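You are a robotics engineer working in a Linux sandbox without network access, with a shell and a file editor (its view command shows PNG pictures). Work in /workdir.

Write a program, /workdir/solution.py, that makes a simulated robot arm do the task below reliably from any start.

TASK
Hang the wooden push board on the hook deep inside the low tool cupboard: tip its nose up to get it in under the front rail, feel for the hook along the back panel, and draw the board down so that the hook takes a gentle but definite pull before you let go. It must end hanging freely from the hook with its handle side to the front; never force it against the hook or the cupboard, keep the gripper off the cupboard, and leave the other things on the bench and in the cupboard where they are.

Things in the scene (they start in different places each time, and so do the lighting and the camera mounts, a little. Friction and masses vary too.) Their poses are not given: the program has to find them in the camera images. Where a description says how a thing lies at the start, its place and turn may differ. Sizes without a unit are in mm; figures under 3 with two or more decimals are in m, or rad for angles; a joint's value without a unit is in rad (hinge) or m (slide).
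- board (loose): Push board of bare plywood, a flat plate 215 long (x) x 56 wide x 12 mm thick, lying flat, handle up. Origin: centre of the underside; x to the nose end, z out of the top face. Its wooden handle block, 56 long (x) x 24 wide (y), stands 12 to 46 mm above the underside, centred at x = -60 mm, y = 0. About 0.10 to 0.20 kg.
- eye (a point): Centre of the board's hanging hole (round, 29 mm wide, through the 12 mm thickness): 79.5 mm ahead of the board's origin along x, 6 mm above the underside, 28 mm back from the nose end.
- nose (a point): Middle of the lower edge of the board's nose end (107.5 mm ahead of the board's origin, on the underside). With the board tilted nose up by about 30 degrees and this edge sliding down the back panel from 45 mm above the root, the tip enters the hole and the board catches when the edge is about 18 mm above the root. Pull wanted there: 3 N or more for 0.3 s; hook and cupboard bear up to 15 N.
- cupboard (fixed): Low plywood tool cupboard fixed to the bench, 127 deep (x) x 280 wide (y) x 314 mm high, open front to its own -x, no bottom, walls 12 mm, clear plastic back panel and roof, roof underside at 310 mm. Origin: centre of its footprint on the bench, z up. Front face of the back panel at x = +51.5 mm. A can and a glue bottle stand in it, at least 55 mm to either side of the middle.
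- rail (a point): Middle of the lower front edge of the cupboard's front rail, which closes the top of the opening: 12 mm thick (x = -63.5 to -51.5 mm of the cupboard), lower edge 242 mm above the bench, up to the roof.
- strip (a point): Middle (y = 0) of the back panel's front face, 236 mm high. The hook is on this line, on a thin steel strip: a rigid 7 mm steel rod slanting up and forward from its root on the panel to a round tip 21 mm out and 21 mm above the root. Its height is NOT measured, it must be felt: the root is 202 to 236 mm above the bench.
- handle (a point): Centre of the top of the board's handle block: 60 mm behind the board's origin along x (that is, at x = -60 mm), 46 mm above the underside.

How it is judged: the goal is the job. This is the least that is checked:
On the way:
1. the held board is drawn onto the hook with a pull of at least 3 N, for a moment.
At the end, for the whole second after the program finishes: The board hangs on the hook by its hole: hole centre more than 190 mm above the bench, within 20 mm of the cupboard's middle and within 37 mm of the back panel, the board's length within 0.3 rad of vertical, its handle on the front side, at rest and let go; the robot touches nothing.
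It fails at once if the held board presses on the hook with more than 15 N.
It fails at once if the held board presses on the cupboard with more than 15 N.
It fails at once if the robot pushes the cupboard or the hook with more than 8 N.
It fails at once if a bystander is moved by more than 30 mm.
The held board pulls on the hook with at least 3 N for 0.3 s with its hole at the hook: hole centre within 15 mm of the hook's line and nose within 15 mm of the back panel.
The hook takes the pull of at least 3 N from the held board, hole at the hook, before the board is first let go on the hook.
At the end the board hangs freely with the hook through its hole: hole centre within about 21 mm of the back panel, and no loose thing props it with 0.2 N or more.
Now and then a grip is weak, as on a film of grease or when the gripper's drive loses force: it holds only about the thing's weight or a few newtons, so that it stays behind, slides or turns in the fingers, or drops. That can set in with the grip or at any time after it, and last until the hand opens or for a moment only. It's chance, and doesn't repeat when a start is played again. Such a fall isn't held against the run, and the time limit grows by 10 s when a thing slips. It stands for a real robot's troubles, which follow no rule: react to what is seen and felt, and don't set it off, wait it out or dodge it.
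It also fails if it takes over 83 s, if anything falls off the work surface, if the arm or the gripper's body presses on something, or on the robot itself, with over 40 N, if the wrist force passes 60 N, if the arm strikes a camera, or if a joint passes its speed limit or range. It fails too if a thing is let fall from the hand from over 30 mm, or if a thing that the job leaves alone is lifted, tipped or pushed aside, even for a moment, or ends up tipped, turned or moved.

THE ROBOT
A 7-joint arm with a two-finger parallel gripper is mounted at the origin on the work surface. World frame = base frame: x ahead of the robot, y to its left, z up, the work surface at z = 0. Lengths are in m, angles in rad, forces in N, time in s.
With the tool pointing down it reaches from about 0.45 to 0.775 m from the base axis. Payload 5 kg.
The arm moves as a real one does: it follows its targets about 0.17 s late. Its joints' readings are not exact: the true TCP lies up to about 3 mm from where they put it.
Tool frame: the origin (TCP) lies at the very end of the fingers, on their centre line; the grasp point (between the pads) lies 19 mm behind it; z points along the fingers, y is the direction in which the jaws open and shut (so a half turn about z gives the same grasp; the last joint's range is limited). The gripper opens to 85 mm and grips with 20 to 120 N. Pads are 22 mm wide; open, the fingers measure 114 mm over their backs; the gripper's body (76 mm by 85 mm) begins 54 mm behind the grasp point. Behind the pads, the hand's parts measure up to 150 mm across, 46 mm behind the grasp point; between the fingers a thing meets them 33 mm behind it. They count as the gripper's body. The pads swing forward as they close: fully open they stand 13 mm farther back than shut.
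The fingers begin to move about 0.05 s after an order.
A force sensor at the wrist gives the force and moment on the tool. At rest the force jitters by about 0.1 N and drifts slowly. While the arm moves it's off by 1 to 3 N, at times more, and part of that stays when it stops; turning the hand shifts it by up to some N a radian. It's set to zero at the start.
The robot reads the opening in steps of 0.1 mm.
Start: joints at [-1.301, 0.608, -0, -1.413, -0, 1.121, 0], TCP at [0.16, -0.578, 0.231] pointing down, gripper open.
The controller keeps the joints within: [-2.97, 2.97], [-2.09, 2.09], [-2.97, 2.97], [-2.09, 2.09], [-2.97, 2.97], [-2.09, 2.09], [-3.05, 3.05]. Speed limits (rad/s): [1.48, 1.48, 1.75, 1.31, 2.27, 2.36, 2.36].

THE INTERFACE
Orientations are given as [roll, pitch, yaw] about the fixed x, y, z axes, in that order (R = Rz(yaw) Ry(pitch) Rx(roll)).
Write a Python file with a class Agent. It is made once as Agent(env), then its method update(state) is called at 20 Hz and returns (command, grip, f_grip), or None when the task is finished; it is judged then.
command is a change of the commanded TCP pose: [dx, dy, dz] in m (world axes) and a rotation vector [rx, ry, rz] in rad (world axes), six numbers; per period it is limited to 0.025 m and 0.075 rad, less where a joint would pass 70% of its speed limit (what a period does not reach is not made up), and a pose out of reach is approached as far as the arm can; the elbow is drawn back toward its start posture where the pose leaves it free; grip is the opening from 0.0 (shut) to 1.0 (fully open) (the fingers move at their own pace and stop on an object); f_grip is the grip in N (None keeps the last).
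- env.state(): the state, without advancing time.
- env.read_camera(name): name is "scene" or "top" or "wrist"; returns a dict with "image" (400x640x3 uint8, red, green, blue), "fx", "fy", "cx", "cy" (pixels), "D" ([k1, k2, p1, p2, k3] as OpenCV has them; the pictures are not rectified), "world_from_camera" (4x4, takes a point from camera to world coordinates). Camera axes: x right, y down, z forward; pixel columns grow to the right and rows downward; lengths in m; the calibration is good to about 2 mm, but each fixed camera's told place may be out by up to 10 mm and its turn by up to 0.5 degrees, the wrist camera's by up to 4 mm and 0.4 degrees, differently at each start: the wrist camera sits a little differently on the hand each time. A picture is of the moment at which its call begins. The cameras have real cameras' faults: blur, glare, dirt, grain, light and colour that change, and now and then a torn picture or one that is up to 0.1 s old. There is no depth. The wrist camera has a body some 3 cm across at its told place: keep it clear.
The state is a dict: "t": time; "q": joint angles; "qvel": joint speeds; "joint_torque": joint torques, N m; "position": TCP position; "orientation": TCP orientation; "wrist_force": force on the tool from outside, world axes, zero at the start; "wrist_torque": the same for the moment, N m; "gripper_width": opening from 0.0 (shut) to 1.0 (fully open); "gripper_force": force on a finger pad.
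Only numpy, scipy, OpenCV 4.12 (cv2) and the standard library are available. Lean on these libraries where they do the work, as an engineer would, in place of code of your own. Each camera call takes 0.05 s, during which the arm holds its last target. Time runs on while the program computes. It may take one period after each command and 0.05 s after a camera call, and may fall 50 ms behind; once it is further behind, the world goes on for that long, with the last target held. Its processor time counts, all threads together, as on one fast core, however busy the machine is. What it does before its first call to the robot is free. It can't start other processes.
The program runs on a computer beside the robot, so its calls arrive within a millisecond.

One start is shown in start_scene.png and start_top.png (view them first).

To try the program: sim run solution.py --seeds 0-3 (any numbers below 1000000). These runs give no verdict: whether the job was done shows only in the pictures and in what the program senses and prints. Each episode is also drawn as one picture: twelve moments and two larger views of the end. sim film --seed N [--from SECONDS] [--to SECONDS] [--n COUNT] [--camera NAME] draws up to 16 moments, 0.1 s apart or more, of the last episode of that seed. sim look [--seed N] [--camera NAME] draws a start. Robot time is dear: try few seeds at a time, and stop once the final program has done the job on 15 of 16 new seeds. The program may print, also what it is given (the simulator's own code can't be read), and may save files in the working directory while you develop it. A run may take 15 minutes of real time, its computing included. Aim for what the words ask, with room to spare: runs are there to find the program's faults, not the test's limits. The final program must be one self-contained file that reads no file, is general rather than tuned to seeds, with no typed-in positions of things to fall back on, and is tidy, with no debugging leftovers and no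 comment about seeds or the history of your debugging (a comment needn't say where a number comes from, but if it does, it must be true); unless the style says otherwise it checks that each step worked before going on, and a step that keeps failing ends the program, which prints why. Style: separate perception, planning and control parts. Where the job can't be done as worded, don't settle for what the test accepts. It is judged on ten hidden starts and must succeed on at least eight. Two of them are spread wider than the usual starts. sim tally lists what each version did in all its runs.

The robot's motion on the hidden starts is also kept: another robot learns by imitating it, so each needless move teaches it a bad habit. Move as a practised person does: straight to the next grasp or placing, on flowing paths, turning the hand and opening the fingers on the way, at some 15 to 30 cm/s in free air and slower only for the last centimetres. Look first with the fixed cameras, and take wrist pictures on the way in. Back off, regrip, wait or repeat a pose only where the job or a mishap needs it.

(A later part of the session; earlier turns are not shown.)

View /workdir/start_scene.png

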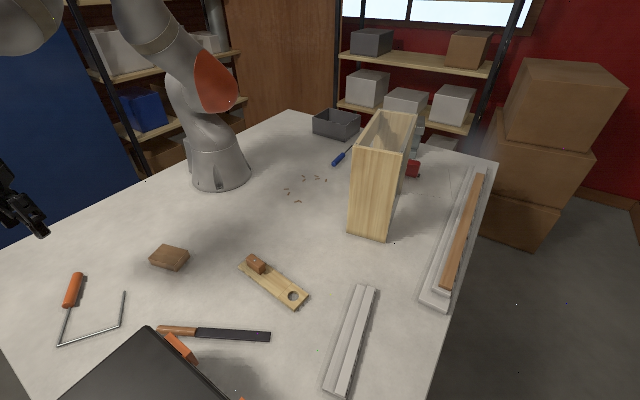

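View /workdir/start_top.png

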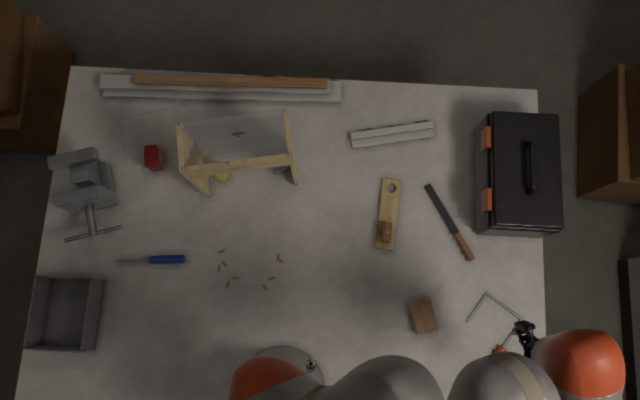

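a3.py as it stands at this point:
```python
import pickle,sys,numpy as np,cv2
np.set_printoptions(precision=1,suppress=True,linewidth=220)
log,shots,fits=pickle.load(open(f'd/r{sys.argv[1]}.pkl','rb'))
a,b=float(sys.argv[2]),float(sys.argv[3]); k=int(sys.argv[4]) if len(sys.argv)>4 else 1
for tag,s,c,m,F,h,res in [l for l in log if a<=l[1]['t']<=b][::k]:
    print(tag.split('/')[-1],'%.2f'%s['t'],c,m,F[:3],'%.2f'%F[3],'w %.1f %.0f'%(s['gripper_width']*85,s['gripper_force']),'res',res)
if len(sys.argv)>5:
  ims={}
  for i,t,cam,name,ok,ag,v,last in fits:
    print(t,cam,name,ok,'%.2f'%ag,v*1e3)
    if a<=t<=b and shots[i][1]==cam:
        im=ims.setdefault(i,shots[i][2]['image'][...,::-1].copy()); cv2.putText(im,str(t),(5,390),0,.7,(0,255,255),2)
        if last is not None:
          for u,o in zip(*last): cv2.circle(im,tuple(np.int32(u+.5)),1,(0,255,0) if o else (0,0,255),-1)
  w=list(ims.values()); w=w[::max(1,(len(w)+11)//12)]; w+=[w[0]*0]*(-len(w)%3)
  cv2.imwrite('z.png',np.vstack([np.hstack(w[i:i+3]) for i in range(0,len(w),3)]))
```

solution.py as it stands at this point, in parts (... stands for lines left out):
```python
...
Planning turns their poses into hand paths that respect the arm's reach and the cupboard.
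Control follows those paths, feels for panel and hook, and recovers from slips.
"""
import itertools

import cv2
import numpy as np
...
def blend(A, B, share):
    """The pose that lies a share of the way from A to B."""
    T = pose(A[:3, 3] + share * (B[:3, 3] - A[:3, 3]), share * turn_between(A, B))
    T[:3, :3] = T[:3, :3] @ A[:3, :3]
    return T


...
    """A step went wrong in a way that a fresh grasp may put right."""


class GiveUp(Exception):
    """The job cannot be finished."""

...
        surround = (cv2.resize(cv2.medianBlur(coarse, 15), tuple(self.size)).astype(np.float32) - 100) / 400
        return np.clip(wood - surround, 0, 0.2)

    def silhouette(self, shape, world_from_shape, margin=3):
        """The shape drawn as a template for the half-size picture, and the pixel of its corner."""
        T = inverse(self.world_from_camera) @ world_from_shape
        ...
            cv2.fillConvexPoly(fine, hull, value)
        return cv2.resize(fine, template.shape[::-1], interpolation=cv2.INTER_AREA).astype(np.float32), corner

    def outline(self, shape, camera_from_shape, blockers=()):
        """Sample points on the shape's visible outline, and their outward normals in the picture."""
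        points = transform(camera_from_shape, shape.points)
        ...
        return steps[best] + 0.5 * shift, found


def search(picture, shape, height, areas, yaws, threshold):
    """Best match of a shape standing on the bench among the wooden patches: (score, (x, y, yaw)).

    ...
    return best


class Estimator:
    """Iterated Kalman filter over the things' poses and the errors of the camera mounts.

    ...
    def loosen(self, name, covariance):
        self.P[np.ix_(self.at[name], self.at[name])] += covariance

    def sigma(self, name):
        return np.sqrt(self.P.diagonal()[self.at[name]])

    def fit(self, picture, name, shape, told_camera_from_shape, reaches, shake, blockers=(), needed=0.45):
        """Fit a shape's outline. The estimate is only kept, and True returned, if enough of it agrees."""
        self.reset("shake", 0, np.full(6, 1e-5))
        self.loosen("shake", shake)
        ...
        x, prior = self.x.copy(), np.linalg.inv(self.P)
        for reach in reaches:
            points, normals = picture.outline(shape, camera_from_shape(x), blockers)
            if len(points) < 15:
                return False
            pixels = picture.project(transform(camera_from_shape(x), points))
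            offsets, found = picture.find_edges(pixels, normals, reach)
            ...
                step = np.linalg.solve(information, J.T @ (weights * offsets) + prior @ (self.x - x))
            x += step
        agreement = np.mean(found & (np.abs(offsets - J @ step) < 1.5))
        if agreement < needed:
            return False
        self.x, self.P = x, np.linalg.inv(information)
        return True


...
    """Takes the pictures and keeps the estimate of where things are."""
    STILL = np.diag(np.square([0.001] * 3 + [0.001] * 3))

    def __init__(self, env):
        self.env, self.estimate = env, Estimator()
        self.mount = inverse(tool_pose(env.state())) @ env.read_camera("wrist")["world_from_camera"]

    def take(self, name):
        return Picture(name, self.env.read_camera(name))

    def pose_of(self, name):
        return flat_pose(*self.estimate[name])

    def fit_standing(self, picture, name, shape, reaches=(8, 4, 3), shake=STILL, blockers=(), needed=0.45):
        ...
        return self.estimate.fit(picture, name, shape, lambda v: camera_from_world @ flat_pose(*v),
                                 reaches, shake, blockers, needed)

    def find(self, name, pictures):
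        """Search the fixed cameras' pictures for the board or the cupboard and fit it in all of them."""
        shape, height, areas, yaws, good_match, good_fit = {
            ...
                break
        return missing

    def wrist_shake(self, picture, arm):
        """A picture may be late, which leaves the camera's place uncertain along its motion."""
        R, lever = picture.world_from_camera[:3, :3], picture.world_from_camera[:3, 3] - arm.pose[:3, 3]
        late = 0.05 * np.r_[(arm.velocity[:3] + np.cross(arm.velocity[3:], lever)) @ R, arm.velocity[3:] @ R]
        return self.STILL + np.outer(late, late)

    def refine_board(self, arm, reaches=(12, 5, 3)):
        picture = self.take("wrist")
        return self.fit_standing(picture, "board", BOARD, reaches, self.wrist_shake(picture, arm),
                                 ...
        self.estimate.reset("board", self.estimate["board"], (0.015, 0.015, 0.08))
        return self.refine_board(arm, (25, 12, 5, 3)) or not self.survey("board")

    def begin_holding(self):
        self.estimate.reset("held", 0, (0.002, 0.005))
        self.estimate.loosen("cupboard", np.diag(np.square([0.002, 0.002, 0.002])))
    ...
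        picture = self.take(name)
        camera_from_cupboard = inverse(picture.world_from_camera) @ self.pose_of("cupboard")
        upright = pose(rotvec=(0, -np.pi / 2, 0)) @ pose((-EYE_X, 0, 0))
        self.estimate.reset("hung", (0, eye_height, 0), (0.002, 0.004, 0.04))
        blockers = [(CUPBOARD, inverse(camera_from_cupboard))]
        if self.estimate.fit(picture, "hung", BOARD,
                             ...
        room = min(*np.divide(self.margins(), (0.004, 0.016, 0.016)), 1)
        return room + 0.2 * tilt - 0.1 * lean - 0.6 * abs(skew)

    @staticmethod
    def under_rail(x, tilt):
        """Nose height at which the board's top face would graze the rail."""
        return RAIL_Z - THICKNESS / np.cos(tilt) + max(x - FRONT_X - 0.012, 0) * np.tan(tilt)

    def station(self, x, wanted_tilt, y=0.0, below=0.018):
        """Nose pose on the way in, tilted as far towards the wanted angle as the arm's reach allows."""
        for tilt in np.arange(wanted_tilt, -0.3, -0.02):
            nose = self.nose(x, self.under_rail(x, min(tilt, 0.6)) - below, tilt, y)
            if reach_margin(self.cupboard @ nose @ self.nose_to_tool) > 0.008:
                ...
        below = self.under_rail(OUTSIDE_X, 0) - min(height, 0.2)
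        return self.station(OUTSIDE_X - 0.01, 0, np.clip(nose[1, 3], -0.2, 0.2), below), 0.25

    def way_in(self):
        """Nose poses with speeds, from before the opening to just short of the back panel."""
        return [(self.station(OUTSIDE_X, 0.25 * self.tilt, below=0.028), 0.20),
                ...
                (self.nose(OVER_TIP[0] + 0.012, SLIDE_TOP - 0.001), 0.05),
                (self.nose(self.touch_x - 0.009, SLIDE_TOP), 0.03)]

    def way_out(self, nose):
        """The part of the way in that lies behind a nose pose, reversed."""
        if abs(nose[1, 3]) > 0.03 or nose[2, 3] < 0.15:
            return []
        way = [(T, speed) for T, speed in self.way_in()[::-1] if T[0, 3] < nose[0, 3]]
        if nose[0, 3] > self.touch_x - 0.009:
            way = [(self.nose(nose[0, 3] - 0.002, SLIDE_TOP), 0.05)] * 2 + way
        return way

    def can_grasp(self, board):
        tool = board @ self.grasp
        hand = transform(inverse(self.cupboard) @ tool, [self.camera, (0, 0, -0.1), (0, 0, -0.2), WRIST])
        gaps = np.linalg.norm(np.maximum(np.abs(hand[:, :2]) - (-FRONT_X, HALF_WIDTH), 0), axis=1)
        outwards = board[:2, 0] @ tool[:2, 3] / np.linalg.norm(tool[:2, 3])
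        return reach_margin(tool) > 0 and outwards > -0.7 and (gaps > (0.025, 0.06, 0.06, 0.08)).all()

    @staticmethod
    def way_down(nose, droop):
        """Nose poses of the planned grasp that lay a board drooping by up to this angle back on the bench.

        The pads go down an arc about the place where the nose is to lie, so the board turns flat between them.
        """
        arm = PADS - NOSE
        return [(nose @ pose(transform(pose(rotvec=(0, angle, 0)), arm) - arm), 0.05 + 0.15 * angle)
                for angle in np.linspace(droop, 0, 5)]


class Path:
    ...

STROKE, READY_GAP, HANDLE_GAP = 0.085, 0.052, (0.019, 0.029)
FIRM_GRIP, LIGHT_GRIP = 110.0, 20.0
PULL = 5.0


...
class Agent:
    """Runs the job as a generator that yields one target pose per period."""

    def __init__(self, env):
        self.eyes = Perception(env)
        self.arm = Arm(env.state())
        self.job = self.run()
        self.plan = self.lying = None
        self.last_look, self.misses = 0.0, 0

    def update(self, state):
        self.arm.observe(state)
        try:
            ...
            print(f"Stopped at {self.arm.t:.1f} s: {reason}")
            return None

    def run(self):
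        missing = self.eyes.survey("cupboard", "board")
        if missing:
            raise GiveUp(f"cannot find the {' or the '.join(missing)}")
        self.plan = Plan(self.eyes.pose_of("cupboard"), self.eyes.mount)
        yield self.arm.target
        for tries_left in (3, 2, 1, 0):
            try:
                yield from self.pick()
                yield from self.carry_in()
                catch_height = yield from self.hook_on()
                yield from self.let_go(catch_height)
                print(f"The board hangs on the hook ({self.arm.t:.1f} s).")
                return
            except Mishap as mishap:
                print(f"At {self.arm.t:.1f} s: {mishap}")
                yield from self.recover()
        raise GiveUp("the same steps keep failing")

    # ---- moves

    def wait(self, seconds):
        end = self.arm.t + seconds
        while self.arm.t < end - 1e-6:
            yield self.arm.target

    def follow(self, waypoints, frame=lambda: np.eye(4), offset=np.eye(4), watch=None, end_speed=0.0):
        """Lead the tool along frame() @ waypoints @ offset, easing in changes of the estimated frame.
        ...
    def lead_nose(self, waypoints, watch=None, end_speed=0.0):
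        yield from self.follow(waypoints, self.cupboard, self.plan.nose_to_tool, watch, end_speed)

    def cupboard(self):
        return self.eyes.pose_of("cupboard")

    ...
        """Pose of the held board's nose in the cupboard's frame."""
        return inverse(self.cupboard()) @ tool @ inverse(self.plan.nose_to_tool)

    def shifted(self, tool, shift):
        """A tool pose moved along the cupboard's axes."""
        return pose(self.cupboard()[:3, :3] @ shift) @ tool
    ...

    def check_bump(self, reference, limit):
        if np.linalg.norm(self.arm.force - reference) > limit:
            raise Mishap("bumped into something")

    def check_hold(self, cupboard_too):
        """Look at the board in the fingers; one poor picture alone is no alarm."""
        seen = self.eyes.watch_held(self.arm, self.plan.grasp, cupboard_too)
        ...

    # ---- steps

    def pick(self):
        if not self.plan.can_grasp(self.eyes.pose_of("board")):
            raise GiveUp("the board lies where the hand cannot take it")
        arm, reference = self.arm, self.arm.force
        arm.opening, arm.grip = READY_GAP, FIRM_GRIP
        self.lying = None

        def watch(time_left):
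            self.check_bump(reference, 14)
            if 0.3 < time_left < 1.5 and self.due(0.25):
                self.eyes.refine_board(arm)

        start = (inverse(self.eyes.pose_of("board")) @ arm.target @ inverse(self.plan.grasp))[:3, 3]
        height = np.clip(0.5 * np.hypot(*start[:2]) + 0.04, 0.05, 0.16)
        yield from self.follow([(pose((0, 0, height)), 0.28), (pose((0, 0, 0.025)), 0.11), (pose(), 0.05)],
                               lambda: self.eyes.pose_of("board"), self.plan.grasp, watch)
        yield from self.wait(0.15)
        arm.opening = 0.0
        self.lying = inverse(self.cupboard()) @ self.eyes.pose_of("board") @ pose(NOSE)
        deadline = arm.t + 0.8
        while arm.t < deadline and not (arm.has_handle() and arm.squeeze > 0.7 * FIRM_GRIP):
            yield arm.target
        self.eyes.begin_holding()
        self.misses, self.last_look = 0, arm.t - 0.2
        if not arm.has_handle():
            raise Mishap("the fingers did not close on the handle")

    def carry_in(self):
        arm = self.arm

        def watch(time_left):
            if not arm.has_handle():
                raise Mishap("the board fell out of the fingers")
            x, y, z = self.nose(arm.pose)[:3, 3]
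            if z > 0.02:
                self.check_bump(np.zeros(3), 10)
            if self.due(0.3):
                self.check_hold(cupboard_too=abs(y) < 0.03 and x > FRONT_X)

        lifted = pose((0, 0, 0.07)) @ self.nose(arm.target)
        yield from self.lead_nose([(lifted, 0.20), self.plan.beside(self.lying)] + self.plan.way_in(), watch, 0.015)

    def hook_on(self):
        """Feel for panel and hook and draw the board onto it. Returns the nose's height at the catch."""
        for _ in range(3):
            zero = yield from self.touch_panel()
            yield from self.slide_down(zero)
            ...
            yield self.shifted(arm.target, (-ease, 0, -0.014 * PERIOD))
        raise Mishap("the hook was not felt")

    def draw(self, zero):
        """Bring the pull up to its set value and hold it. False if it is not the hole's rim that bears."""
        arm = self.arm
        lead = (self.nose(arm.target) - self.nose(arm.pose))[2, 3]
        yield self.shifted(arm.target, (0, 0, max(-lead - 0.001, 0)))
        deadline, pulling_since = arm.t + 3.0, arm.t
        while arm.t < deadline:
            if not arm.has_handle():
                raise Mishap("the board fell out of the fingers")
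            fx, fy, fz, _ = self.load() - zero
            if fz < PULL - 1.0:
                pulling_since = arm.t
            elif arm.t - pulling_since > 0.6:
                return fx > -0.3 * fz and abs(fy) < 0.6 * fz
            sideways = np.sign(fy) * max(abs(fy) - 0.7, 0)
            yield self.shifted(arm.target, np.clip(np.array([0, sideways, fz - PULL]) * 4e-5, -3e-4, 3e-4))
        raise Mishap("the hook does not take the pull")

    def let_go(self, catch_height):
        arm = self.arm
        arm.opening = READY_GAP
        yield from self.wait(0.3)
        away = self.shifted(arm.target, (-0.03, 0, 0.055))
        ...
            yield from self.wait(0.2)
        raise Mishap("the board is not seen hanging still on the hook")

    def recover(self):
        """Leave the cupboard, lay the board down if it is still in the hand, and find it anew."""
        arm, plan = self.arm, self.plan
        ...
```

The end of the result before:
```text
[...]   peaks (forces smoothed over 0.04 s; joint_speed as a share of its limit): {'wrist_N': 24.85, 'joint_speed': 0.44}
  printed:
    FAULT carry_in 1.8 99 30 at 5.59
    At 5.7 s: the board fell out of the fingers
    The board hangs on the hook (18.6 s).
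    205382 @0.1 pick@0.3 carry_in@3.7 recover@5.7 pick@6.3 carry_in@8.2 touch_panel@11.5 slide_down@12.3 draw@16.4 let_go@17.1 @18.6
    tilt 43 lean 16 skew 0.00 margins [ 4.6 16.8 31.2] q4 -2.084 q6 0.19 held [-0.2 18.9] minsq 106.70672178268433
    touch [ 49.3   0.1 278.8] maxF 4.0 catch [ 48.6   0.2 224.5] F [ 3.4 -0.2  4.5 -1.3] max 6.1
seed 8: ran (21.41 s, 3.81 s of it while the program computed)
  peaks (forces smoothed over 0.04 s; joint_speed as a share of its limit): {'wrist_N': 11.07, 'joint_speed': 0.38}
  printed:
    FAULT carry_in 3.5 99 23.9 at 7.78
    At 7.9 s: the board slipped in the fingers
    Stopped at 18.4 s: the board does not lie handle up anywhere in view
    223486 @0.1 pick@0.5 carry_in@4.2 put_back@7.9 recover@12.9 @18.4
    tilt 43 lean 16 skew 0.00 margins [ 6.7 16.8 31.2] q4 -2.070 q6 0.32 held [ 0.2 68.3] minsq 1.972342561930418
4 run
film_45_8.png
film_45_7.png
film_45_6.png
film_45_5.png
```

```bash
cd /workdir; sim film --seed 5 --from 3.9 --to 5.7 --n 12 --camera scene; sim film --seed 6 --from 5.5 --to 11 --n 16 --camera scene; sim film --seed 8 --from 7.7 --to 14 --n 16 --camera scene; python3 a3.py 223486 7.7 14 3
```

```text
picture: /workdir/pics/part_1_5.png
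picture: /workdir/pics/part_2_6.png
picture: /workdir/pics/part_3_8.png
carry_in 7.72 [  3.9  -0.  248.5] [-13.6  -1.  235.2] [ 0.4  0.7 -2.2] 0.46 w 22.2 108 res [ 1.1 -0.6 -0.8]
carry_in 7.88 [ 13.4  -0.  256.3] [ -2.2  -0.8 243.5] [ 0.7  0.5 -0.8] 0.50 w 23.8 2 res [ 0.5 -0.6 -0.6]
put_back 8.07 [  4.6   0.1 249. ] [ 10.3  -0.2 253.3] [ 1.4  0.3 -0.6] 0.42 w 23.8 0 res [ 2.9  0.1 -0.2]
put_back 8.22 [ -7.5   0.  239.7] [  7.2  -0.1 250.8] [ 0.  -0.6  0.2] 0.40 w 23.8 0 res [ 1.3  0.  -0.2]
put_back 8.38 [-20.6   0.  230.4] [ -2.8  -0.5 243.1] [ 0.3  0.2 -0.4] 0.37 w 23.8 0 res [-0.3 -0.4 -0.3]
put_back 8.53 [-35.4  -0.  221. ] [-15.1  -0.7 234. ] [-0.4  0.8 -0.3] 0.32 w 23.8 0 res [-0.9 -0.7 -0.4]
put_back 8.68 [-53.7  -0.  212.7] [-29.1  -0.9 224.6] [ 1.5  0.8 -0.6] 0.22 w 23.8 0 res [-1.  -0.9 -0.5]
put_back 8.82 [-76.5  -0.  206.6] [-46.   -1.  215.9] [ 0.7  0.5 -1.1] 0.14 w 23.8 0 res [-1.  -0.9 -0.6]
put_back 8.97 [-94.2 -19.  203.2] [-66.8  -1.5 208.8] [ 1.5  1.1 -0.8] 0.06 w 23.8 0 res [-1.6  0.  -0.6]
put_back 9.12 [-101.5  -48.4  201.8] [-86.1 -13.  204.3] [ 0.8 -0.8  1. ] -0.01 w 23.8 0 res [-2.8  0.5  0.1]
put_back 9.28 [-105.2  -80.4  201.1] [-97.3 -37.3 202.1] [0.1 2.2 0.2] -0.10 w 23.8 0 res [-2.1 -0.7  0.5]
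put_back 9.43 [-106.9 -113.9  200.4] [-103.1  -67.   201. ] [ 0.5  0.3 -1.8] -0.15 w 23.8 0 res [-1.2 -1.4  0.5]
put_back 9.57 [-105.9 -148.1  196. ] [-105.9  -99.4  200.2] [0.5 1.2 1.7] -0.19 w 23.8 0 res [-0.6 -1.6  0.6]
put_back 9.72 [-102.6 -181.4  188.2] [-106.1 -132.9  197.2] [-0.5  0.2  1.9] -0.22 w 23.8 0 res [-0.3 -1.6  0.8]
put_back 9.88 [ -97.6 -213.1  177.9] [-103.8 -166.3  190.9] [ 0.6 -0.2  1.4] -0.24 w 23.8 0 res [-0.1 -1.7  0.6]
put_back 10.03 [ -91.4 -242.8  166.2] [ -99.7 -198.5  181.9] [0.8 0.2 0. ] -0.26 w 23.8 0 res [ 0.1 -1.6  0.4]
put_back 10.18 [ -84.7 -270.3  153.7] [ -94.2 -228.9  171. ] [-0.4  0.6  0.6] -0.28 w 23.8 0 res [ 0.2 -1.6  0.1]
put_back 10.32 [ -77.6 -295.6  140.9] [ -87.8 -257.4  159. ] [ 1.6  0.4 -0.5] -0.29 w 23.8 0 res [ 0.2 -1.5 -0.1]
put_back 10.47 [ -70.5 -318.8  128.3] [ -81.  -283.7  146.4] [ 0.4  0.7 -0.6] -0.28 w 23.8 0 res [ 0.2 -1.4 -0.2]
put_back 10.62 [ -63.5 -340.   116. ] [ -74.  -307.9  133.8] [0.9 0.3 0.8] -0.31 w 23.8 0 res [ 0.2 -1.4 -0.3]
put_back 10.78 [ -56.8 -359.5  104.3] [ -67.1 -330.   121.3] [ 1.1 -0.  -0.8] -0.30 w 23.8 0 res [ 0.1 -1.3 -0.3]
put_back 10.93 [ -50.6 -377.6   93.4] [ -60.4 -350.4  109.3] [-0.9  0.3 -0.7] -0.30 w 23.8 0 res [ 0.  -1.2 -0.4]
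put_back 11.07 [ -45.  -394.2   83.3] [ -54.1 -369.1   98.1] [ 0.6 -0.7 -1.1] -0.31 w 23.8 0 res [-0.  -1.2 -0.5]
put_back 11.22 [ -39.7 -409.8   73.8] [ -48.2 -386.5   87.6] [ 0.2  0.4 -0.1] -0.33 w 23.8 0 res [-0.1 -1.1 -0.4]
put_back 11.38 [ -34.8 -424.    65.1] [ -42.8 -402.6   77.9] [ 1.  -1.4 -0.2] -0.30 w 23.8 0 res [-0.2 -1.1 -0.4]
put_back 11.53 [ -30.4 -437.3   56.9] [ -37.8 -417.4   68.8] [ 1.9 -0.3 -0.4] -0.30 w 23.8 0 res [-0.2 -1.  -0.4]
put_back 11.68 [ -26.3 -449.5   49.4] [ -33.2 -431.2   60.3] [ 1.  -0.2 -0.2] -0.30 w 23.8 0 res [-0.3 -0.9 -0.4]
put_back 11.82 [ -22.5 -460.8   42.2] [ -29.  -443.9   52.5] [ 0.4 -0.3  0.2] -0.31 w 23.8 0 res [-0.3 -0.9 -0.3]
put_back 11.97 [ -19.1 -471.2   35.6] [ -25.1 -455.6   45.2] [1.8 0.7 0.4] -0.32 w 23.8 0 res [-0.4 -0.8 -0.3]
put_back 12.12 [ -16.2 -480.6   29.1] [ -21.5 -466.4   38.3] [0.2 1.1 0.1] -0.30 w 23.8 0 res [-0.4 -0.8 -0.3]
put_back 12.28 [ -16.8 -484.9   20.6] [ -18.4 -476.2   31.6] [1.2 0.  0.7] -0.32 w 23.8 0 res [-0.4 -0.9 -0.2]
put_back 12.43 [ -19.4 -485.3   11.4] [ -17.6 -482.7   23.9] [ 1.  -0.5 -0. ] -0.32 w 23.8 0 res [-0.2 -1.2 -0.1]
put_back 12.57 [ -21.2 -485.6    3.2] [ -19.4 -484.7   15. ] [ 0.5  0.  -0.4] -0.29 w 23.8 0 res [-0.7 -0.7 -0.3]
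put_back 12.72 [ -21.9 -485.7   -0. ] [ -21.3 -485.4    6.6] [ 0.8 -0.2 -0.4] -0.30 w 23.8 0 res [-1.  -0.3 -0.6]
put_back 12.88 [ -21.9 -485.7   -0. ] [ -22.5 -485.6    1.3] [ 0.7 -0.  -0.5] -0.31 w 23.8 0 res [-1.1 -0.1 -0.9]
recover 13.03 [ -21.9 -485.7   -0. ] [ -22.8 -485.7   -0.1] [ 1.  -0.  -0.1] -0.29 w 29.8 0 res [-1.  -0.1 -0.4]
recover 13.18 [ -21.9 -485.7   -0. ] [ -22.8 -485.7   -0.4] [ 0.7  0.3 -0.1] -0.30 w 51.2 0 res [-0.9 -0.1 -0.1]
recover 13.32 [ -21.9 -485.7    6.8] [ -22.9 -485.7   -0.3] [ 0.8  0.6 -0.4] -0.32 w 51.9 0 res [-0.9 -0.1 -0.2]
recover 13.47 [ -21.9 -485.7   27. ] [ -22.9 -485.6    3.9] [ 0.4 -0.2 -0.8] -0.32 w 51.9 0 res [-1.   0.  -1.1]
recover 13.62 [ -21.9 -485.7   53.7] [ -22.9 -485.7   18.8] [1.2 0.1 0.2] -0.31 w 51.9 0 res [-1. -0. -1.]
recover 13.78 [ -21.9 -485.7   67.9] [ -22.7 -485.9   42. ] [0.9 1.1 1.1] -0.29 w 51.9 0 res [-0.7 -0.2  1.1]
recover 13.93 [ -21.9 -485.7   70. ] [ -22.6 -485.9   60.1] [0.8 0.8 1.2] -0.29 w 51.9 0 res [-0.7 -0.2  2.4]
```

View /workdir/pics/part_1_5.png

View /workdir/pics/part_2_6.png

View /workdir/pics/film_45_8.png

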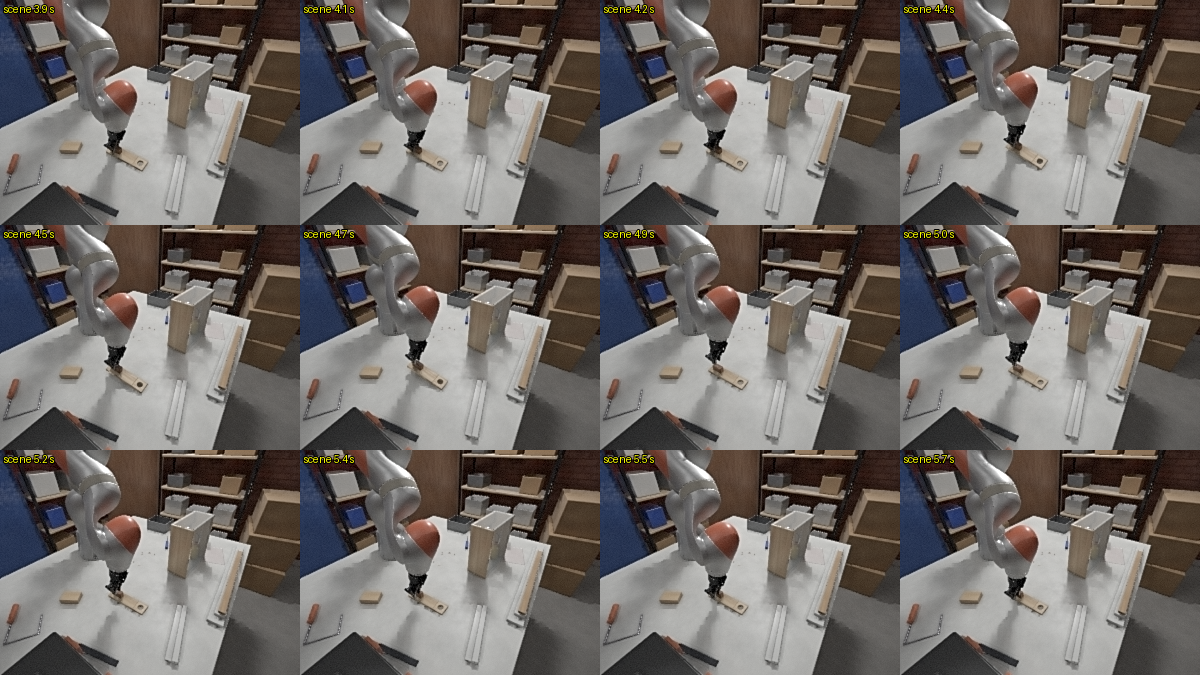

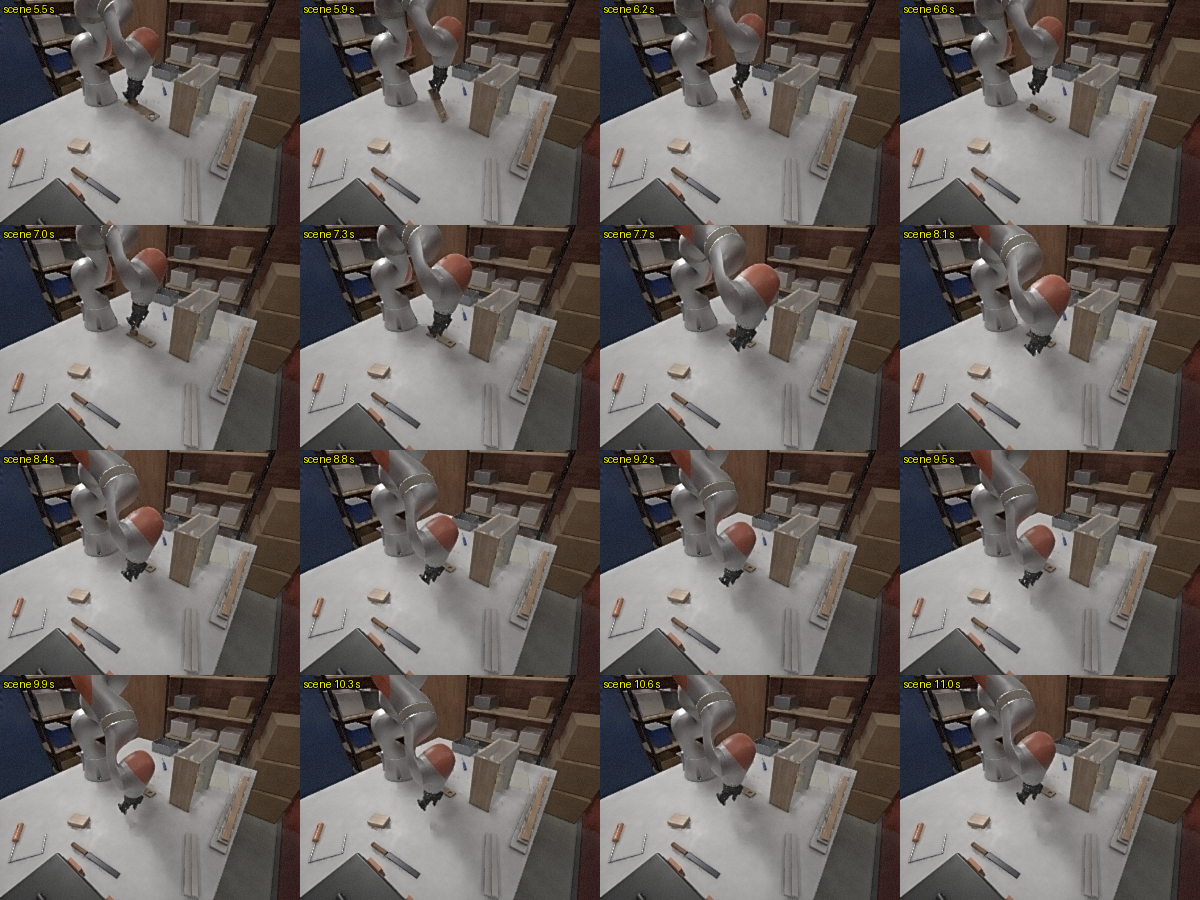

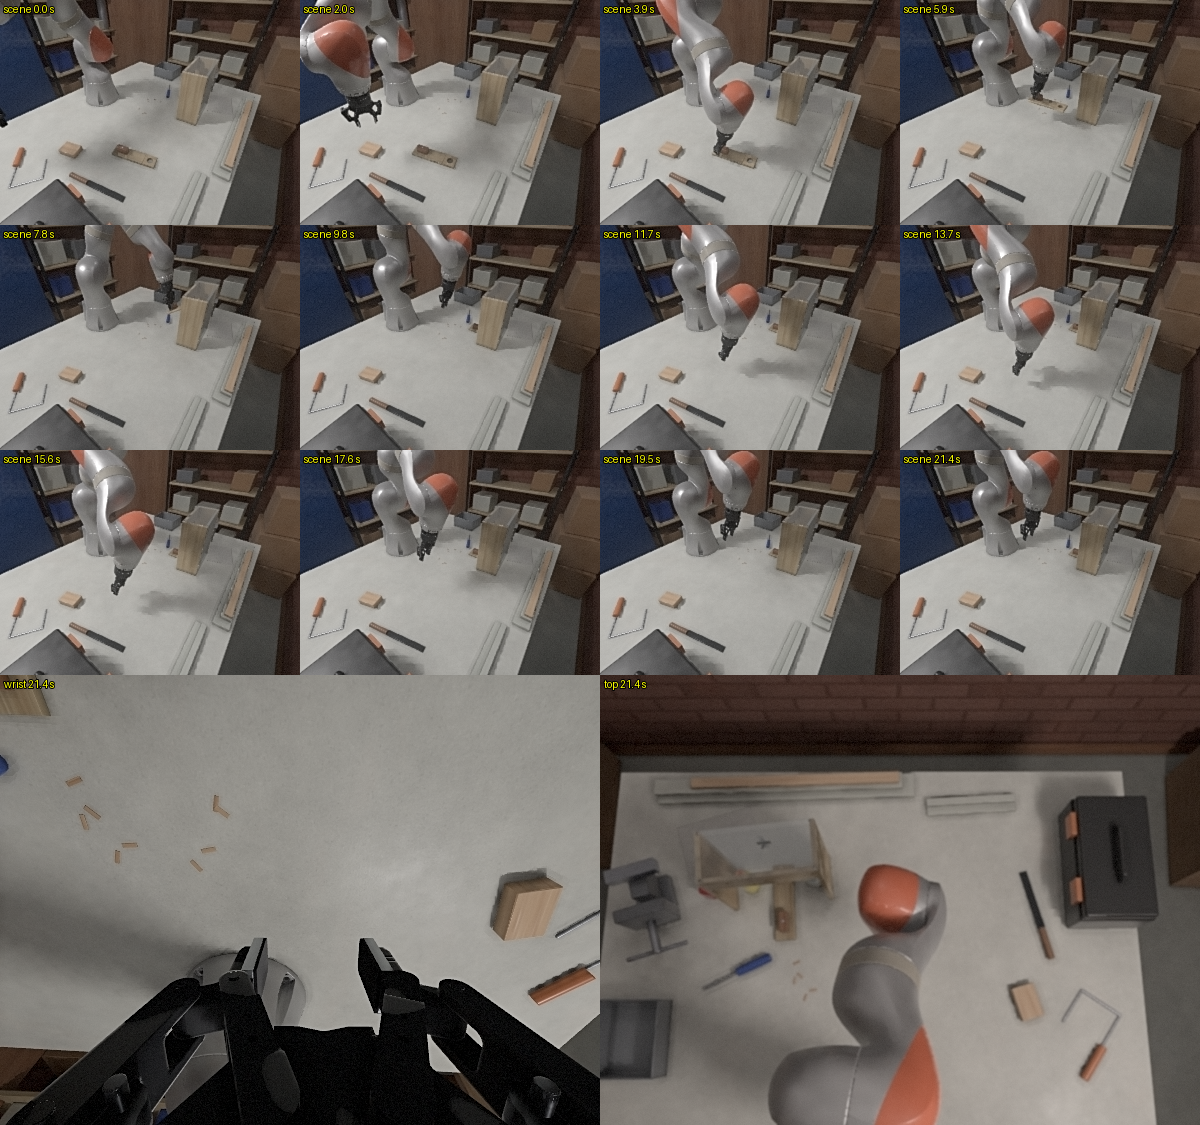

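```bash
cd /workdir; python3 - <<'E'
s=open('solution.py').read()
def rep(a,b):
    global s
    assert s.count(a)==1,(s.count(a),a)
    s=s.replace(a,b)
def cut(a,b,new):
    global s
    i=s.index(a); j=s.index(b,i) if b else len(s)
    s=s[:i]+new+s[j:]
rep('''    T[:3, :3] = T[:3, :3] @ A[:3, :3]
    return T''','''    T[:3, :3] = Rotation.from_matrix(T[:3, :3] @ A[:3, :3]).as_matrix()
    return T''')
rep('''class GiveUp(''','''class Bump(Mishap):
    """An unexpected contact: the arm has to stop short."""


class GiveUp(''')
# ---- searches
cut("def search(","class Estimator",'''def cupboard_guesses(picture):
    """Poses (x, y, yaw) at which the cupboard's silhouette matches a wooden patch in a view from above."""
    pad, slack, height = 100, 10, 0.25
    wood = cv2.pyrDown(picture.wood())
    padded = cv2.copyMakeBorder(wood, pad, pad, pad, pad, cv2.BORDER_CONSTANT, value=0)
    for threshold in (0.07, 0.04, 0.11):
        _, _, stats, centres = cv2.connectedComponentsWithStats(np.uint8(wood > threshold))
        best_score, best = 0.5, None
        for pixels, centre in zip(4 * stats[1:, cv2.CC_STAT_AREA], 2 * centres[1:]):
            if not 800 < pixels < 12000:
                continue
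            spot = picture.on_level(centre, height)
            if not 0.4 < np.hypot(*spot[:2]) < 0.9:
                continue
            for yaw in np.arctan2(spot[1], spot[0]) + np.radians(np.arange(-56, 57, 8)):
                template, corner = picture.silhouette(CUPBOARD, flat_pose(spot[0], spot[1], yaw))
                (u, v), (h, w) = corner + pad - slack, template.shape
                window = padded[max(v, 0):v + h + 2 * slack, max(u, 0):u + w + 2 * slack]
                if window.shape != (h + 2 * slack, w + 2 * slack):
                    continue
                _, score, _, at = cv2.minMaxLoc(cv2.matchTemplate(window, template, cv2.TM_CCOEFF_NORMED))
                if score > best_score:
                    best_score = score
                    best = (*picture.on_level(centre + 2 * (np.array(at) - slack), height)[:2], yaw)
        if best is not None:
            yield best


def board_guess(picture, blockers):
    """The pose (x, y, yaw) at which the plate best matches the wood on the bench, or None.

    The picture is mapped onto the plate's plane; what is hidden counts neither for nor against.
    """
    cell = 0.005
    xs, ys = np.arange(0.1, 0.9, cell), np.arange(-0.65, 0.65, cell)
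    grid = np.stack([*np.meshgrid(xs, ys), np.full((len(ys), len(xs)), THICKNESS)], axis=-1)
    points = transform(inverse(picture.world_from_camera), grid.reshape(-1, 3))
    pixels = np.float32(picture.project(points)).reshape(len(ys), len(xs), 2)
    evidence = np.clip((picture.wood() - 0.055) / 0.03, -1, 1)
    for blocker in blockers:
        for hull in picture.hulls(*blocker):
            cv2.fillConvexPoly(evidence, np.int32(hull), 0)
    evidence = cv2.remap(evidence, pixels, None, cv2.INTER_LINEAR) * (points[:, 2] > 0.05).reshape(len(ys), -1)
    x, y = np.meshgrid(*[np.arange(-26, 27) * cell] * 2)
    outside = np.maximum(np.abs(x) - NOSE[0], np.abs(y) - 0.028)
    plate, rim = outside < 0, (outside > 0) & (outside < 0.015)
    template = np.float32(plate / plate.sum() - rim / rim.sum()) / 2
    best_score, best = 0.35, None
    for degrees in range(0, 180, 8):
        turned = cv2.warpAffine(template, cv2.getRotationMatrix2D((26, 26), -degrees, 1), template.shape)
        _, score, _, (u, v) = cv2.minMaxLoc(cv2.filter2D(np.float32(evidence), -1, turned,
                                                         borderType=cv2.BORDER_CONSTANT))
        if score > best_score:
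            best_score, best = score, np.array([xs[u], ys[v], np.radians(degrees)])
    return best


''')
cut("    def silhouette(","    def outline(",'''    def hulls(self, shape, shape_from_camera):
        """The outlines of a shape's boxes in the picture."""
        boxes = self.project(transform(inverse(shape_from_camera), shape.corners.reshape(-1, 3)))
        return [cv2.convexHull(box)[:, 0] for box in np.float32(np.clip(boxes, -2e4, 2e4)).reshape(-1, 8, 2)]

    def silhouette(self, shape, world_from_shape):
        """The shape drawn as a template for the half-size picture, and the pixel of its corner."""
        hulls = [hull / 2 for hull in self.hulls(shape, inverse(world_from_shape) @ self.world_from_camera)]
        corner = np.floor(np.vstack(hulls).min(0)).astype(int) - 3
        size = np.ceil(np.vstack(hulls).max(0)).astype(int) + 3 - corner
        fine = np.zeros(3 * size[::-1], np.float32)
        for hull in hulls:
            cv2.fillConvexPoly(fine, np.int32((hull - corner) * 3 + 1.5), 1)
        return cv2.resize(fine, tuple(size), interpolation=cv2.INTER_AREA), corner

''')
rep('''        """Fit a shape's outline. The estimate is only kept, and True returned, if enough of it agrees."""''','''        """Fit a shape's outline. Returns the share of it that agrees, or 0 (and keeps nothing) if too little does."""''')
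rep('''            if len(points) < 15:
                return False''','''            if len(points) < 15:
                return 0.0''')
rep('''        if agreement < needed:
            return False
        self.x, self.P = x, np.linalg.inv(information)
        return True''','''        if agreement < needed:
            return 0.0
        self.x, self.P = x, np.linalg.inv(information)
        return agreement''')
cut("    def sigma(","    def fit(","")
cut("    def find(self","    def wrist_shake",'''    def blockers(self, picture, gap):
        """What may hide the board on the bench from a camera."""
        cupboard = (CUPBOARD, inverse(self.pose_of("cupboard")) @ picture.world_from_camera)
        return [cupboard, (hand_shape(gap), self.mount)] if picture.name == "wrist" else [cupboard]

    def find_cupboard(self, top, scene):
        for guess in cupboard_guesses(top):
            self.estimate.reset("cupboard", guess, (0.02, 0.02, 0.1))
            if self.fit_standing(top, "cupboard", CUPBOARD, (12, 6, 3, 3)):
                self.fit_standing(scene, "cupboard", CUPBOARD, (12, 6, 3))
                return True
        return False

    def find_board(self, pictures, gap):
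        """Search picture after picture; of the two ways round, the one whose outline fits better is kept."""
        for picture in pictures:
            blockers = self.blockers(picture, gap)
            guess = board_guess(picture, blockers)
            if guess is None:
                continue
            before, trials = self.estimate, []
            for turn in (0, -np.pi):
                self.estimate = copy.deepcopy(before)
                self.estimate.reset("board", guess + (0, 0, turn), (0.02, 0.02, 0.1))
                agreement = self.fit_standing(picture, "board", BOARD, (12, 6, 3), blockers=blockers, needed=0.75)
                trials.append((agreement, self.estimate))
            agreement, best = max(trials, key=lambda trial: trial[0])
            self.estimate = best if agreement else before
            if agreement:
                for other in pictures:
                    if other is not picture:
                        self.fit_standing(other, "board", BOARD, (12, 6, 3), blockers=self.blockers(other, gap),
                                          needed=0.6)
                return True
        return False

    def survey(self):
        """First look with the fixed cameras."""
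        cupboard_found = False
        for _ in range(4):
            scene, top = self.take("scene"), self.take("top")
            cupboard_found = cupboard_found or self.find_cupboard(top, scene)
            if cupboard_found and self.find_board([scene, top], 0):
                return
        raise GiveUp(f"cannot find the {'board' if cupboard_found else 'cupboard'}")

    def find_board_again(self, arm):
        return any(self.find_board([self.take(name) for name in ("wrist", "scene", "top")], arm.gap) for _ in range(2))

''')
cut("    def refine_board(","    def begin_holding",'''    def refine_board(self, arm):
        picture = self.take("wrist")
        return self.fit_standing(picture, "board", BOARD, (12, 5, 3), self.wrist_shake(picture, arm),
                                 self.blockers(picture, arm.gap), needed=0.55)

''')
rep("import itertools\n","import copy\nimport itertools\n")
# ---- planning
cut("    def way_out(","    @staticmethod\n    def way_down",'''    def way_out(self, nose):
        """The part of the way in that lies behind a nose pose, reversed."""
        if abs(nose[1, 3]) > 0.03 or nose[2, 3] < 0.15:
            return []
        way = [(T, speed) for T, speed in self.way_in()[::-1] if T[0, 3] < nose[0, 3]]
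        if nose[0, 3] > self.touch_x - 0.009:
            way = [(self.nose(nose[0, 3] - 0.002, SLIDE_TOP), 0.03)] * 2 + way
        return way

    def can_grasp(self, board):
        tool = board @ self.grasp
        hand = transform(inverse(self.cupboard) @ tool, [self.camera, (0, 0, -0.1), (0, 0, -0.2), WRIST])
        gaps = np.linalg.norm(np.maximum(np.abs(hand[:, :2]) - (-FRONT_X, HALF_WIDTH), 0), axis=1)
        outwards = board[:2, 0] @ tool[:2, 3] / np.linalg.norm(tool[:2, 3])
        return reach_margin(tool) > -0.003 and outwards > -0.7 and (gaps > (0.025, 0.06, 0.07, 0.085)).all()

    def for_fetching(self, board):
        """A plan with another lean of the hand, only good for moving a board out of an awkward place."""
        other = copy.copy(self)
        for lean in np.radians([6, 0, -6, -12, -18, -24, 22, 30]):
            other.adopt(lean, self.tilt, 0.0)
            if other.can_grasp(board):
                return other
        raise GiveUp("the board lies where the hand cannot take it")

''')
rep("np.arange(wanted_tilt, -0.3, -0.02)","np.arange(wanted_tilt, -0.7, -0.02)")
rep('''        return [(nose @ pose(transform(pose(rotvec=(0, angle, 0)), arm) - arm), 0.05 + 0.15 * angle)
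                for angle in np.linspace(droop, 0, 5)]''','''        return [(nose @ pose(transform(pose(rotvec=(0, angle, 0)), arm) - arm), min(0.025 + 0.2 * angle, 0.2))
                for angle in np.linspace(droop, 0, 5)]''')
# ---- control
cut("    def __init__(self, env):\n        self.eyes","    def update(",'''    def __init__(self, env):
        self.eyes = Perception(env)
        self.arm = Arm(env.state())
        self.job = self.run()
        self.plan = None
        self.home = self.lying = None   # nose poses on the bench: at the start, and at the last grasp
        self.last_look, self.misses, self.firm_at = 0.0, 0, 0.0

''')
cut("    def run(self)","    # ---- moves",'''    def run(self):
        self.eyes.survey()
        hanging = self.plan = Plan(self.cupboard(), self.eyes.mount)
        self.home = self.nose_on_bench()
        yield self.arm.target
        for _ in range(5):
            board = self.eyes.pose_of("board")
            self.plan = hanging if hanging.can_grasp(board) else hanging.for_fetching(board)
            try:
                yield from self.pick()
                if self.plan is not hanging:
                    yield from self.fetch()
                    continue
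                yield from self.carry_in()
                catch_height = yield from self.hook_on()
                yield from self.let_go(catch_height)
                print(f"The board hangs on the hook ({self.arm.t:.1f} s).")
                return
            except Mishap as mishap:
                print(f"At {self.arm.t:.1f} s: {mishap}")
                if isinstance(mishap, Bump):
                    yield from self.stop_short()
                yield from self.recover()
        raise GiveUp("five grasps in a row have failed")

''')
rep('''    def cupboard(self):''','''    def stop_short(self):
        """Take back the lead that the target has over the arm."""
        goal = pose(-Arm.LAG * self.arm.velocity[:3]) @ self.arm.pose
        for _ in range(3):
            yield goal

    # ---- readings and checks

    def cupboard(self):''')
rep('''    def shifted(''','''    def nose_on_bench(self):
        return inverse(self.cupboard()) @ self.eyes.pose_of("board") @ pose(NOSE)

    def shifted(''')
rep('raise Mishap("bumped into something")','raise Bump("bumped into something")')
rep('''    def check_hold(''','''    def check_fingers(self):
        if not self.arm.has_handle():
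            raise Mishap("the board fell out of the fingers")

    def check_hold(''')
s=s.replace('''            if not arm.has_handle():
                raise Mishap("the board fell out of the fingers")
''','''            self.check_fingers()
''')
cut("    def pick(self)","    def hook_on(",'''    def pick(self):
        arm, reference, sightings = self.arm, self.arm.force, []
        arm.opening, arm.grip = READY_GAP, FIRM_GRIP
        self.lying = None

        def watch(time_left):
            self.check_bump(reference, 12)
            if 0.3 < time_left < 1.5 and self.due(0.25 if any(sightings) else 0.15):
                sightings.append(self.eyes.refine_board(arm))
            if time_left < 0.6 and len(sightings) > 2 and not any(sightings):
                raise Mishap("the wrist camera does not show the board where it should lie")

        start = (inverse(self.eyes.pose_of("board")) @ arm.target @ inverse(self.plan.grasp))[:3, 3]
        height = np.clip(0.5 * np.hypot(*start[:2]) + 0.04, 0.05, 0.16)
        yield from self.follow([(pose((0, 0, height)), 0.28), (pose((0, 0, 0.025)), 0.11), (pose(), 0.05)],
                               lambda: self.eyes.pose_of("board"), self.plan.grasp, watch)
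        yield from self.wait(0.15)
        arm.opening, deadline = 0.0, arm.t + 0.8
        while not (arm.has_handle() and arm.squeeze > 0.7 * FIRM_GRIP):
            if arm.t > deadline:
                raise Mishap("the fingers did not close firmly on the handle")
            yield arm.target
        self.lying = self.nose_on_bench()
        self.eyes.begin_holding()
        self.misses, self.last_look, self.firm_at = 0, arm.t - 0.2, arm.t

    def carry_in(self):
        arm = self.arm

        def watch(_):
            self.check_fingers()
            if arm.squeeze > 0.4 * FIRM_GRIP:
                self.firm_at = arm.t
            elif arm.t > self.firm_at + 0.3:
                raise Mishap("the grip has gone weak")
            x, y, z = self.nose(arm.pose)[:3, 3]
            if z > 0.02:
                self.check_bump(np.zeros(3), 10)
            if self.due(0.3):
                self.check_hold(cupboard_too=abs(y) < 0.03 and x > FRONT_X)

        way = self.plan.way_up(self.lying) + self.plan.way_in()
        yield from self.lead_nose(way, watch, end_speed=0.015)

''')
rep('''    def way_in(self):''','''    def way_up(self, nose):
        """Nose poses that lift the board off the bench and bring it clear of the cupboard's front."""
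        return [(pose((0, 0, 0.07)) @ nose, 0.20), self.beside(nose)]

    def way_in(self):''')
cut("    def draw(","    def let_go(",'''    def draw(self, zero):
        """Bring the pull up to its set value and hold it. False if it is not the hole's rim that bears.

        If the board gives in the fingers, a lower but still sufficient pull is accepted after a while.
        """
        arm = self.arm
        lead = (self.nose(arm.target) - self.nose(arm.pose))[2, 3]
        yield self.shifted(arm.target, (0, 0, max(-lead - 0.001, 0)))
        start = pulling_since = arm.t
        while arm.t < start + 8 and self.nose(arm.pose)[2, 3] > SLIDE_BOTTOM - 0.01:
            self.check_fingers()
            fx, fy, fz, _ = self.load() - zero
            if fz < PULL - 1.0 and (arm.t < start + 1.5 or np.hypot(fx, fz) < LEAST_PULL):
                pulling_since = arm.t
            elif arm.t - pulling_since > 0.6:
                return fx > -0.3 * fz and abs(fy) < 0.6 * fz
            sideways = np.sign(fy) * max(abs(fy) - 0.7, 0)
            yield self.shifted(arm.target, np.clip(np.array([0, sideways, fz - PULL]) * 4e-5, -3e-4, 3e-4))
        raise Mishap("the hook does not take the pull")

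''')
rep("PULL = 5.0","PULL, LEAST_PULL = 5.0, 3.5")
cut("    def recover(",None,'''    # ---- recovery

    def recover(self):
        """Leave the cupboard, lay the board down if it is still in the hand, and find it anew."""
        arm = self.arm
        yield from self.wait(0.25)
        if self.lying is not None and arm.has_handle():
            seen = any(self.eyes.watch_held(arm, self.plan.grasp, False) for _ in range(2))
            droop = np.clip(self.eyes.estimate["held"][1] + 0.15, 0.3, FULL_DROOP) if seen else FULL_DROOP
            here = self.nose(arm.target)
            if np.linalg.norm((here - self.lying)[:2, 3]) < 0.1 and here[2, 3] < 0.15:
                yield from self.lay_down([], self.lying, min(droop, np.arcsin(max(here[2, 3], 0) / 0.19)))
            else:
                way = self.plan.way_out(here) + [self.plan.beside(self.home, here[2, 3] - 0.01)]
                yield from self.lay_down(way, self.home, droop)
        yield from self.look_again()

    def fetch(self):
        """Move the board from an awkward place to where it lay at the start."""
        way = self.plan.way_up(self.lying) + [self.plan.beside(self.home)]
        yield from self.lay_down(way, self.home, 0.4)
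        yield from self.look_again()

    def lay_down(self, way, nose, droop):
        """Lower the board onto the bench; a light grip lets the bench turn it flat in the fingers."""
        arm, blocked = self.arm, []

        def watch(time_left):
            x, y, z = self.nose(arm.pose)[:3, 3]
            force, landing = np.linalg.norm(arm.force), z < 0.03 and time_left < 1.2
            if x > FRONT_X and abs(y) < HALF_WIDTH and z > 0.15 and force > 8:
                blocked.append("cupboard")
            elif force > (8 if landing else 30) and (landing or z > 0.03):
                blocked.append("bench")
            if landing or (arm.force[2] > 5 and 0.03 < z and time_left < 2.5):
                arm.grip = LIGHT_GRIP
            return blocked or not arm.has_handle()

        yield from self.lead_nose(way + self.plan.way_down(nose, droop), watch)
        yield from self.stop_short() if blocked else self.wait(0.15)
        if "cupboard" in blocked:
            raise GiveUp("the board is caught in the cupboard")

    def look_again(self):
        """Open the hand and look for the board: from here, and if need be from places with a better view."""
        arm, plan = self.arm, self.plan
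        arm.opening = READY_GAP
        yield from self.wait(0.3)
        way_out = plan.way_out(self.nose(arm.target))
        if arm.target[2, 3] < 0.1:
            yield from self.follow([(pose((0, 0, 0.1)) @ arm.target, 0.2)])
        elif len(way_out) > 3:
            yield from self.lead_nose(way_out[:-2])
        for view in (None, plan.station(OUTSIDE_X, 0), plan.station(OUTSIDE_X - 0.01, 0, -0.3)):
            if view is not None:
                yield from self.lead_nose([(view, 0.2)])
            yield from self.wait(0.3)
            if self.eyes.find_board_again(arm):
                return
            if self.eyes.see_hanging("top", (ROOT_LOW + ROOT_HIGH) / 2) is not None:
                raise GiveUp("the board hangs on the hook, but the pull or its rest could not be confirmed")
        raise GiveUp("the board does not lie handle up anywhere in view")
''')
rep("PULL, LEAST_PULL","FULL_DROOP = 1.1    # how far the board turns in a slack grip before it hangs below the pads\nPULL, LEAST_PULL")
rep('''(0.002, 0.004, 0.04))''','''(0.002, 0.01, 0.04))''')
open('solution.py','w').write(s)
E
cat > t2.py <<'E'
from solution import *
import pickle,glob,time
np.set_printoptions(precision=3,suppress=True,linewidth=200)
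class Env:
    def __init__(s,d): s.d=d; s.n=0
    def state(s): return s.d['state']
    def read_camera(s,n): s.n+=1; return s.d[n]
f0=Estimator.fit; ag=[]
def fit(*a,**k): r=f0(*a,**k); ag.append(r); return r
Estimator.fit=fit
for f in sorted(glob.glob('d/s*.pkl')):
    e=Env(pickle.load(open(f,'rb'))); t=time.process_time(); P=Perception(e); ag.clear(); P.survey(); t=time.process_time()-t; b=P.estimate['board']
    o=[]
    for c in('top','wrist'): o.append((P.find_board([P.take(c)],.085),np.round(P.estimate['board']-b,3)))
    print(f,e.n,b,P.estimate['cupboard'],'%.2f'%t,np.round(ag,2),*o)
log,shots,_=pickle.load(open('d/r223486.pkl','rb'))
print(P.estimate['cupboard'])
e=Env({'state':shots[0][3],'wrist':shots[0][2],'scene':shots[1][2],'top':shots[2][2]}); P=Perception(e); P.survey()
for t,n,d,st in shots[-14:]:
    ag.clear(); print(t,n,P.find_board([Picture(n,d)],.052),P.estimate['board'],np.round(ag,2))
E
OMP_NUM_THREADS=1 python3 t2.py
```

```text
d/s205382.pkl 5 [ 0.497 -0.333  0.316] [ 0.628  0.158 -0.097] 0.66 [0.78 0.8  0.81 0.   1.   1.   0.77 0.   0.  ] (True, array([ 0.001, -0.001,  0.005])) (False, array([ 0.001, -0.001,  0.005]))
d/s217484.pkl 5 [ 0.516 -0.205 -0.285] [ 0.642  0.156 -0.042] 0.61 [0.82 0.69 0.89 1.   1.   0.84 1.  ] (True, array([ 0.   ,  0.   , -0.004])) (False, array([ 0.   ,  0.   , -0.004]))
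d/s220254.pkl 5 [ 0.5   -0.261  0.119] [ 0.667  0.053 -0.13 ] 0.48 [0.86 0.62 1.   0.   0.99 1.   0.   0.   0.  ] (True, array([-0.001,  0.   , -0.005])) (False, array([-0.001,  0.   , -0.005]))
d/s221526.pkl 5 [ 0.493 -0.334 -0.121] [0.663 0.171 0.186] 0.51 [0.97 0.84 0.86 0.98 0.99 0.   0.99 0.   0.9 ] (True, array([-0.001,  0.002, -0.002])) (True, array([0.005, 0.008, 0.021]))
d/s222851.pkl 5 [ 0.495 -0.261  0.211] [ 0.622  0.058 -0.168] 0.75 [0.92 0.87 1.   0.76 1.   0.99 0.82 0.   0.  ] (True, array([ 0.   , -0.   , -0.005])) (False, array([ 0.   , -0.   , -0.005]))
d/s223486.pkl 5 [ 0.542 -0.265  0.272] [0.609 0.249 0.116] 0.65 [0.9  0.84 1.   0.75 1.   1.   0.75 0.   0.  ] (True, array([-0.001, -0.001, -0.004])) (False, array([-0.001, -0.001, -0.004]))
d/s227113.pkl 5 [ 0.532 -0.267  0.275] [ 0.658  0.106 -0.204] 0.65 [0.68 0.61 1.   0.76 1.   1.   0.75 0.   0.  ] (True, array([-0.   ,  0.   , -0.003])) (False, array([-0.   ,  0.   , -0.003]))
d/s227442.pkl 5 [ 0.518 -0.269  0.053] [ 0.621  0.222 -0.071] 0.52 [0.81 0.54 0.99 0.78 0.99 1.   0.   0.94 0.  ] (True, array([-0.001, -0.   , -0.007])) (True, array([0.003, 0.004, 0.02 ]))
d/s229808.pkl 5 [ 0.54  -0.339  0.548] [ 0.614  0.209 -0.128] 0.58 [0.95 0.86 0.99 0.   1.   1.   0.82 0.9  0.  ] (True, array([-0.   ,  0.001, -0.003])) (True, array([0.009, 0.008, 0.01 ]))
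d/s232773.pkl 5 [ 0.429 -0.232 -0.106] [ 0.604  0.111 -0.187] 0.59 [0.84 0.92 0.75 1.   0.86 0.   0.86] (True, array([-0.   ,  0.001, -0.001])) (False, array([-0.   ,  0.001, -0.001]))
d/s239036.pkl 5 [ 0.548 -0.325  0.453] [ 0.664  0.094 -0.17 ] 0.50 [0.95 0.93 1.   0.79 1.   1.   0.83 1.   0.76] (True, array([-0.   ,  0.001, -0.004])) (True, array([0.007, 0.006, 0.021]))
d/s240874.pkl 5 [ 0.505 -0.293  0.281] [0.64  0.072 0.104] 0.52 [0.91 0.67 1.   0.75 0.99 1.   0.81 0.   0.  ] (True, array([ 0.   ,  0.   , -0.005])) (False, array([ 0.   ,  0.   , -0.005]))
d/s247624.pkl 5 [ 0.556 -0.256 -0.236] [ 0.676  0.173 -0.099] 0.60 [0.88 0.69 0.85 1.   1.   0.89 1.   0.   0.87] (True, array([ 0.001,  0.   , -0.001])) (True, array([-0.002, -0.   ,  0.022]))
d/s251291.pkl 5 [ 0.551 -0.261  0.221] [0.638 0.123 0.04 ] 0.65 [0.91 0.87 1.   0.76 0.98 0.99 0.78 0.82 0.  ] (True, array([-0.001, -0.001, -0.003])) (True, array([0.008, 0.015, 0.025]))
d/s252235.pkl 5 [ 0.547 -0.298  0.276] [ 0.679  0.183 -0.055] 0.53 [0.93 0.91 1.   0.76 1.   1.   0.8  0.94 0.  ] (True, array([ 0.   ,  0.001, -0.002])) (True, array([0.007, 0.005, 0.015]))
d/s255484.pkl 5 [ 0.44  -0.276 -0.54 ] [ 0.657  0.172 -0.181] 0.53 [0.96 0.92 0.81 1.   1.   0.84 1.  ] (True, array([ 0.   , -0.   ,  0.002])) (False, array([ 0.   , -0.   ,  0.002]))
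[ 0.657  0.172 -0.181]
14.225 wrist False [ 0.542 -0.265  0.272] []
14.275 scene False [ 0.542 -0.265  0.272] [0. 0.]
14.325 top True [0.553 0.242 0.068] [1. 0.]
15.0083 scene False [0.553 0.242 0.068] [0. 0.]
15.0583 top True [0.553 0.241 0.068] [1. 0.]
15.7917 scene False [0.553 0.241 0.068] [0. 0.]
15.8417 top True [0.553 0.241 0.07 ] [1. 0.]
18.3917 wrist False [0.553 0.241 0.07 ] []
18.4417 scene False [0.553 0.241 0.07 ] [0. 0.]
18.4917 top True [0.552 0.241 0.069] [1. 0.]
19.0667 scene False [0.552 0.241 0.069] [0. 0.]
19.1167 top True [0.552 0.241 0.069] [1. 0.]
19.575 scene False [0.552 0.241 0.069] [0. 0.]
19.625 top True [0.552 0.24  0.067] [1. 0.]
```

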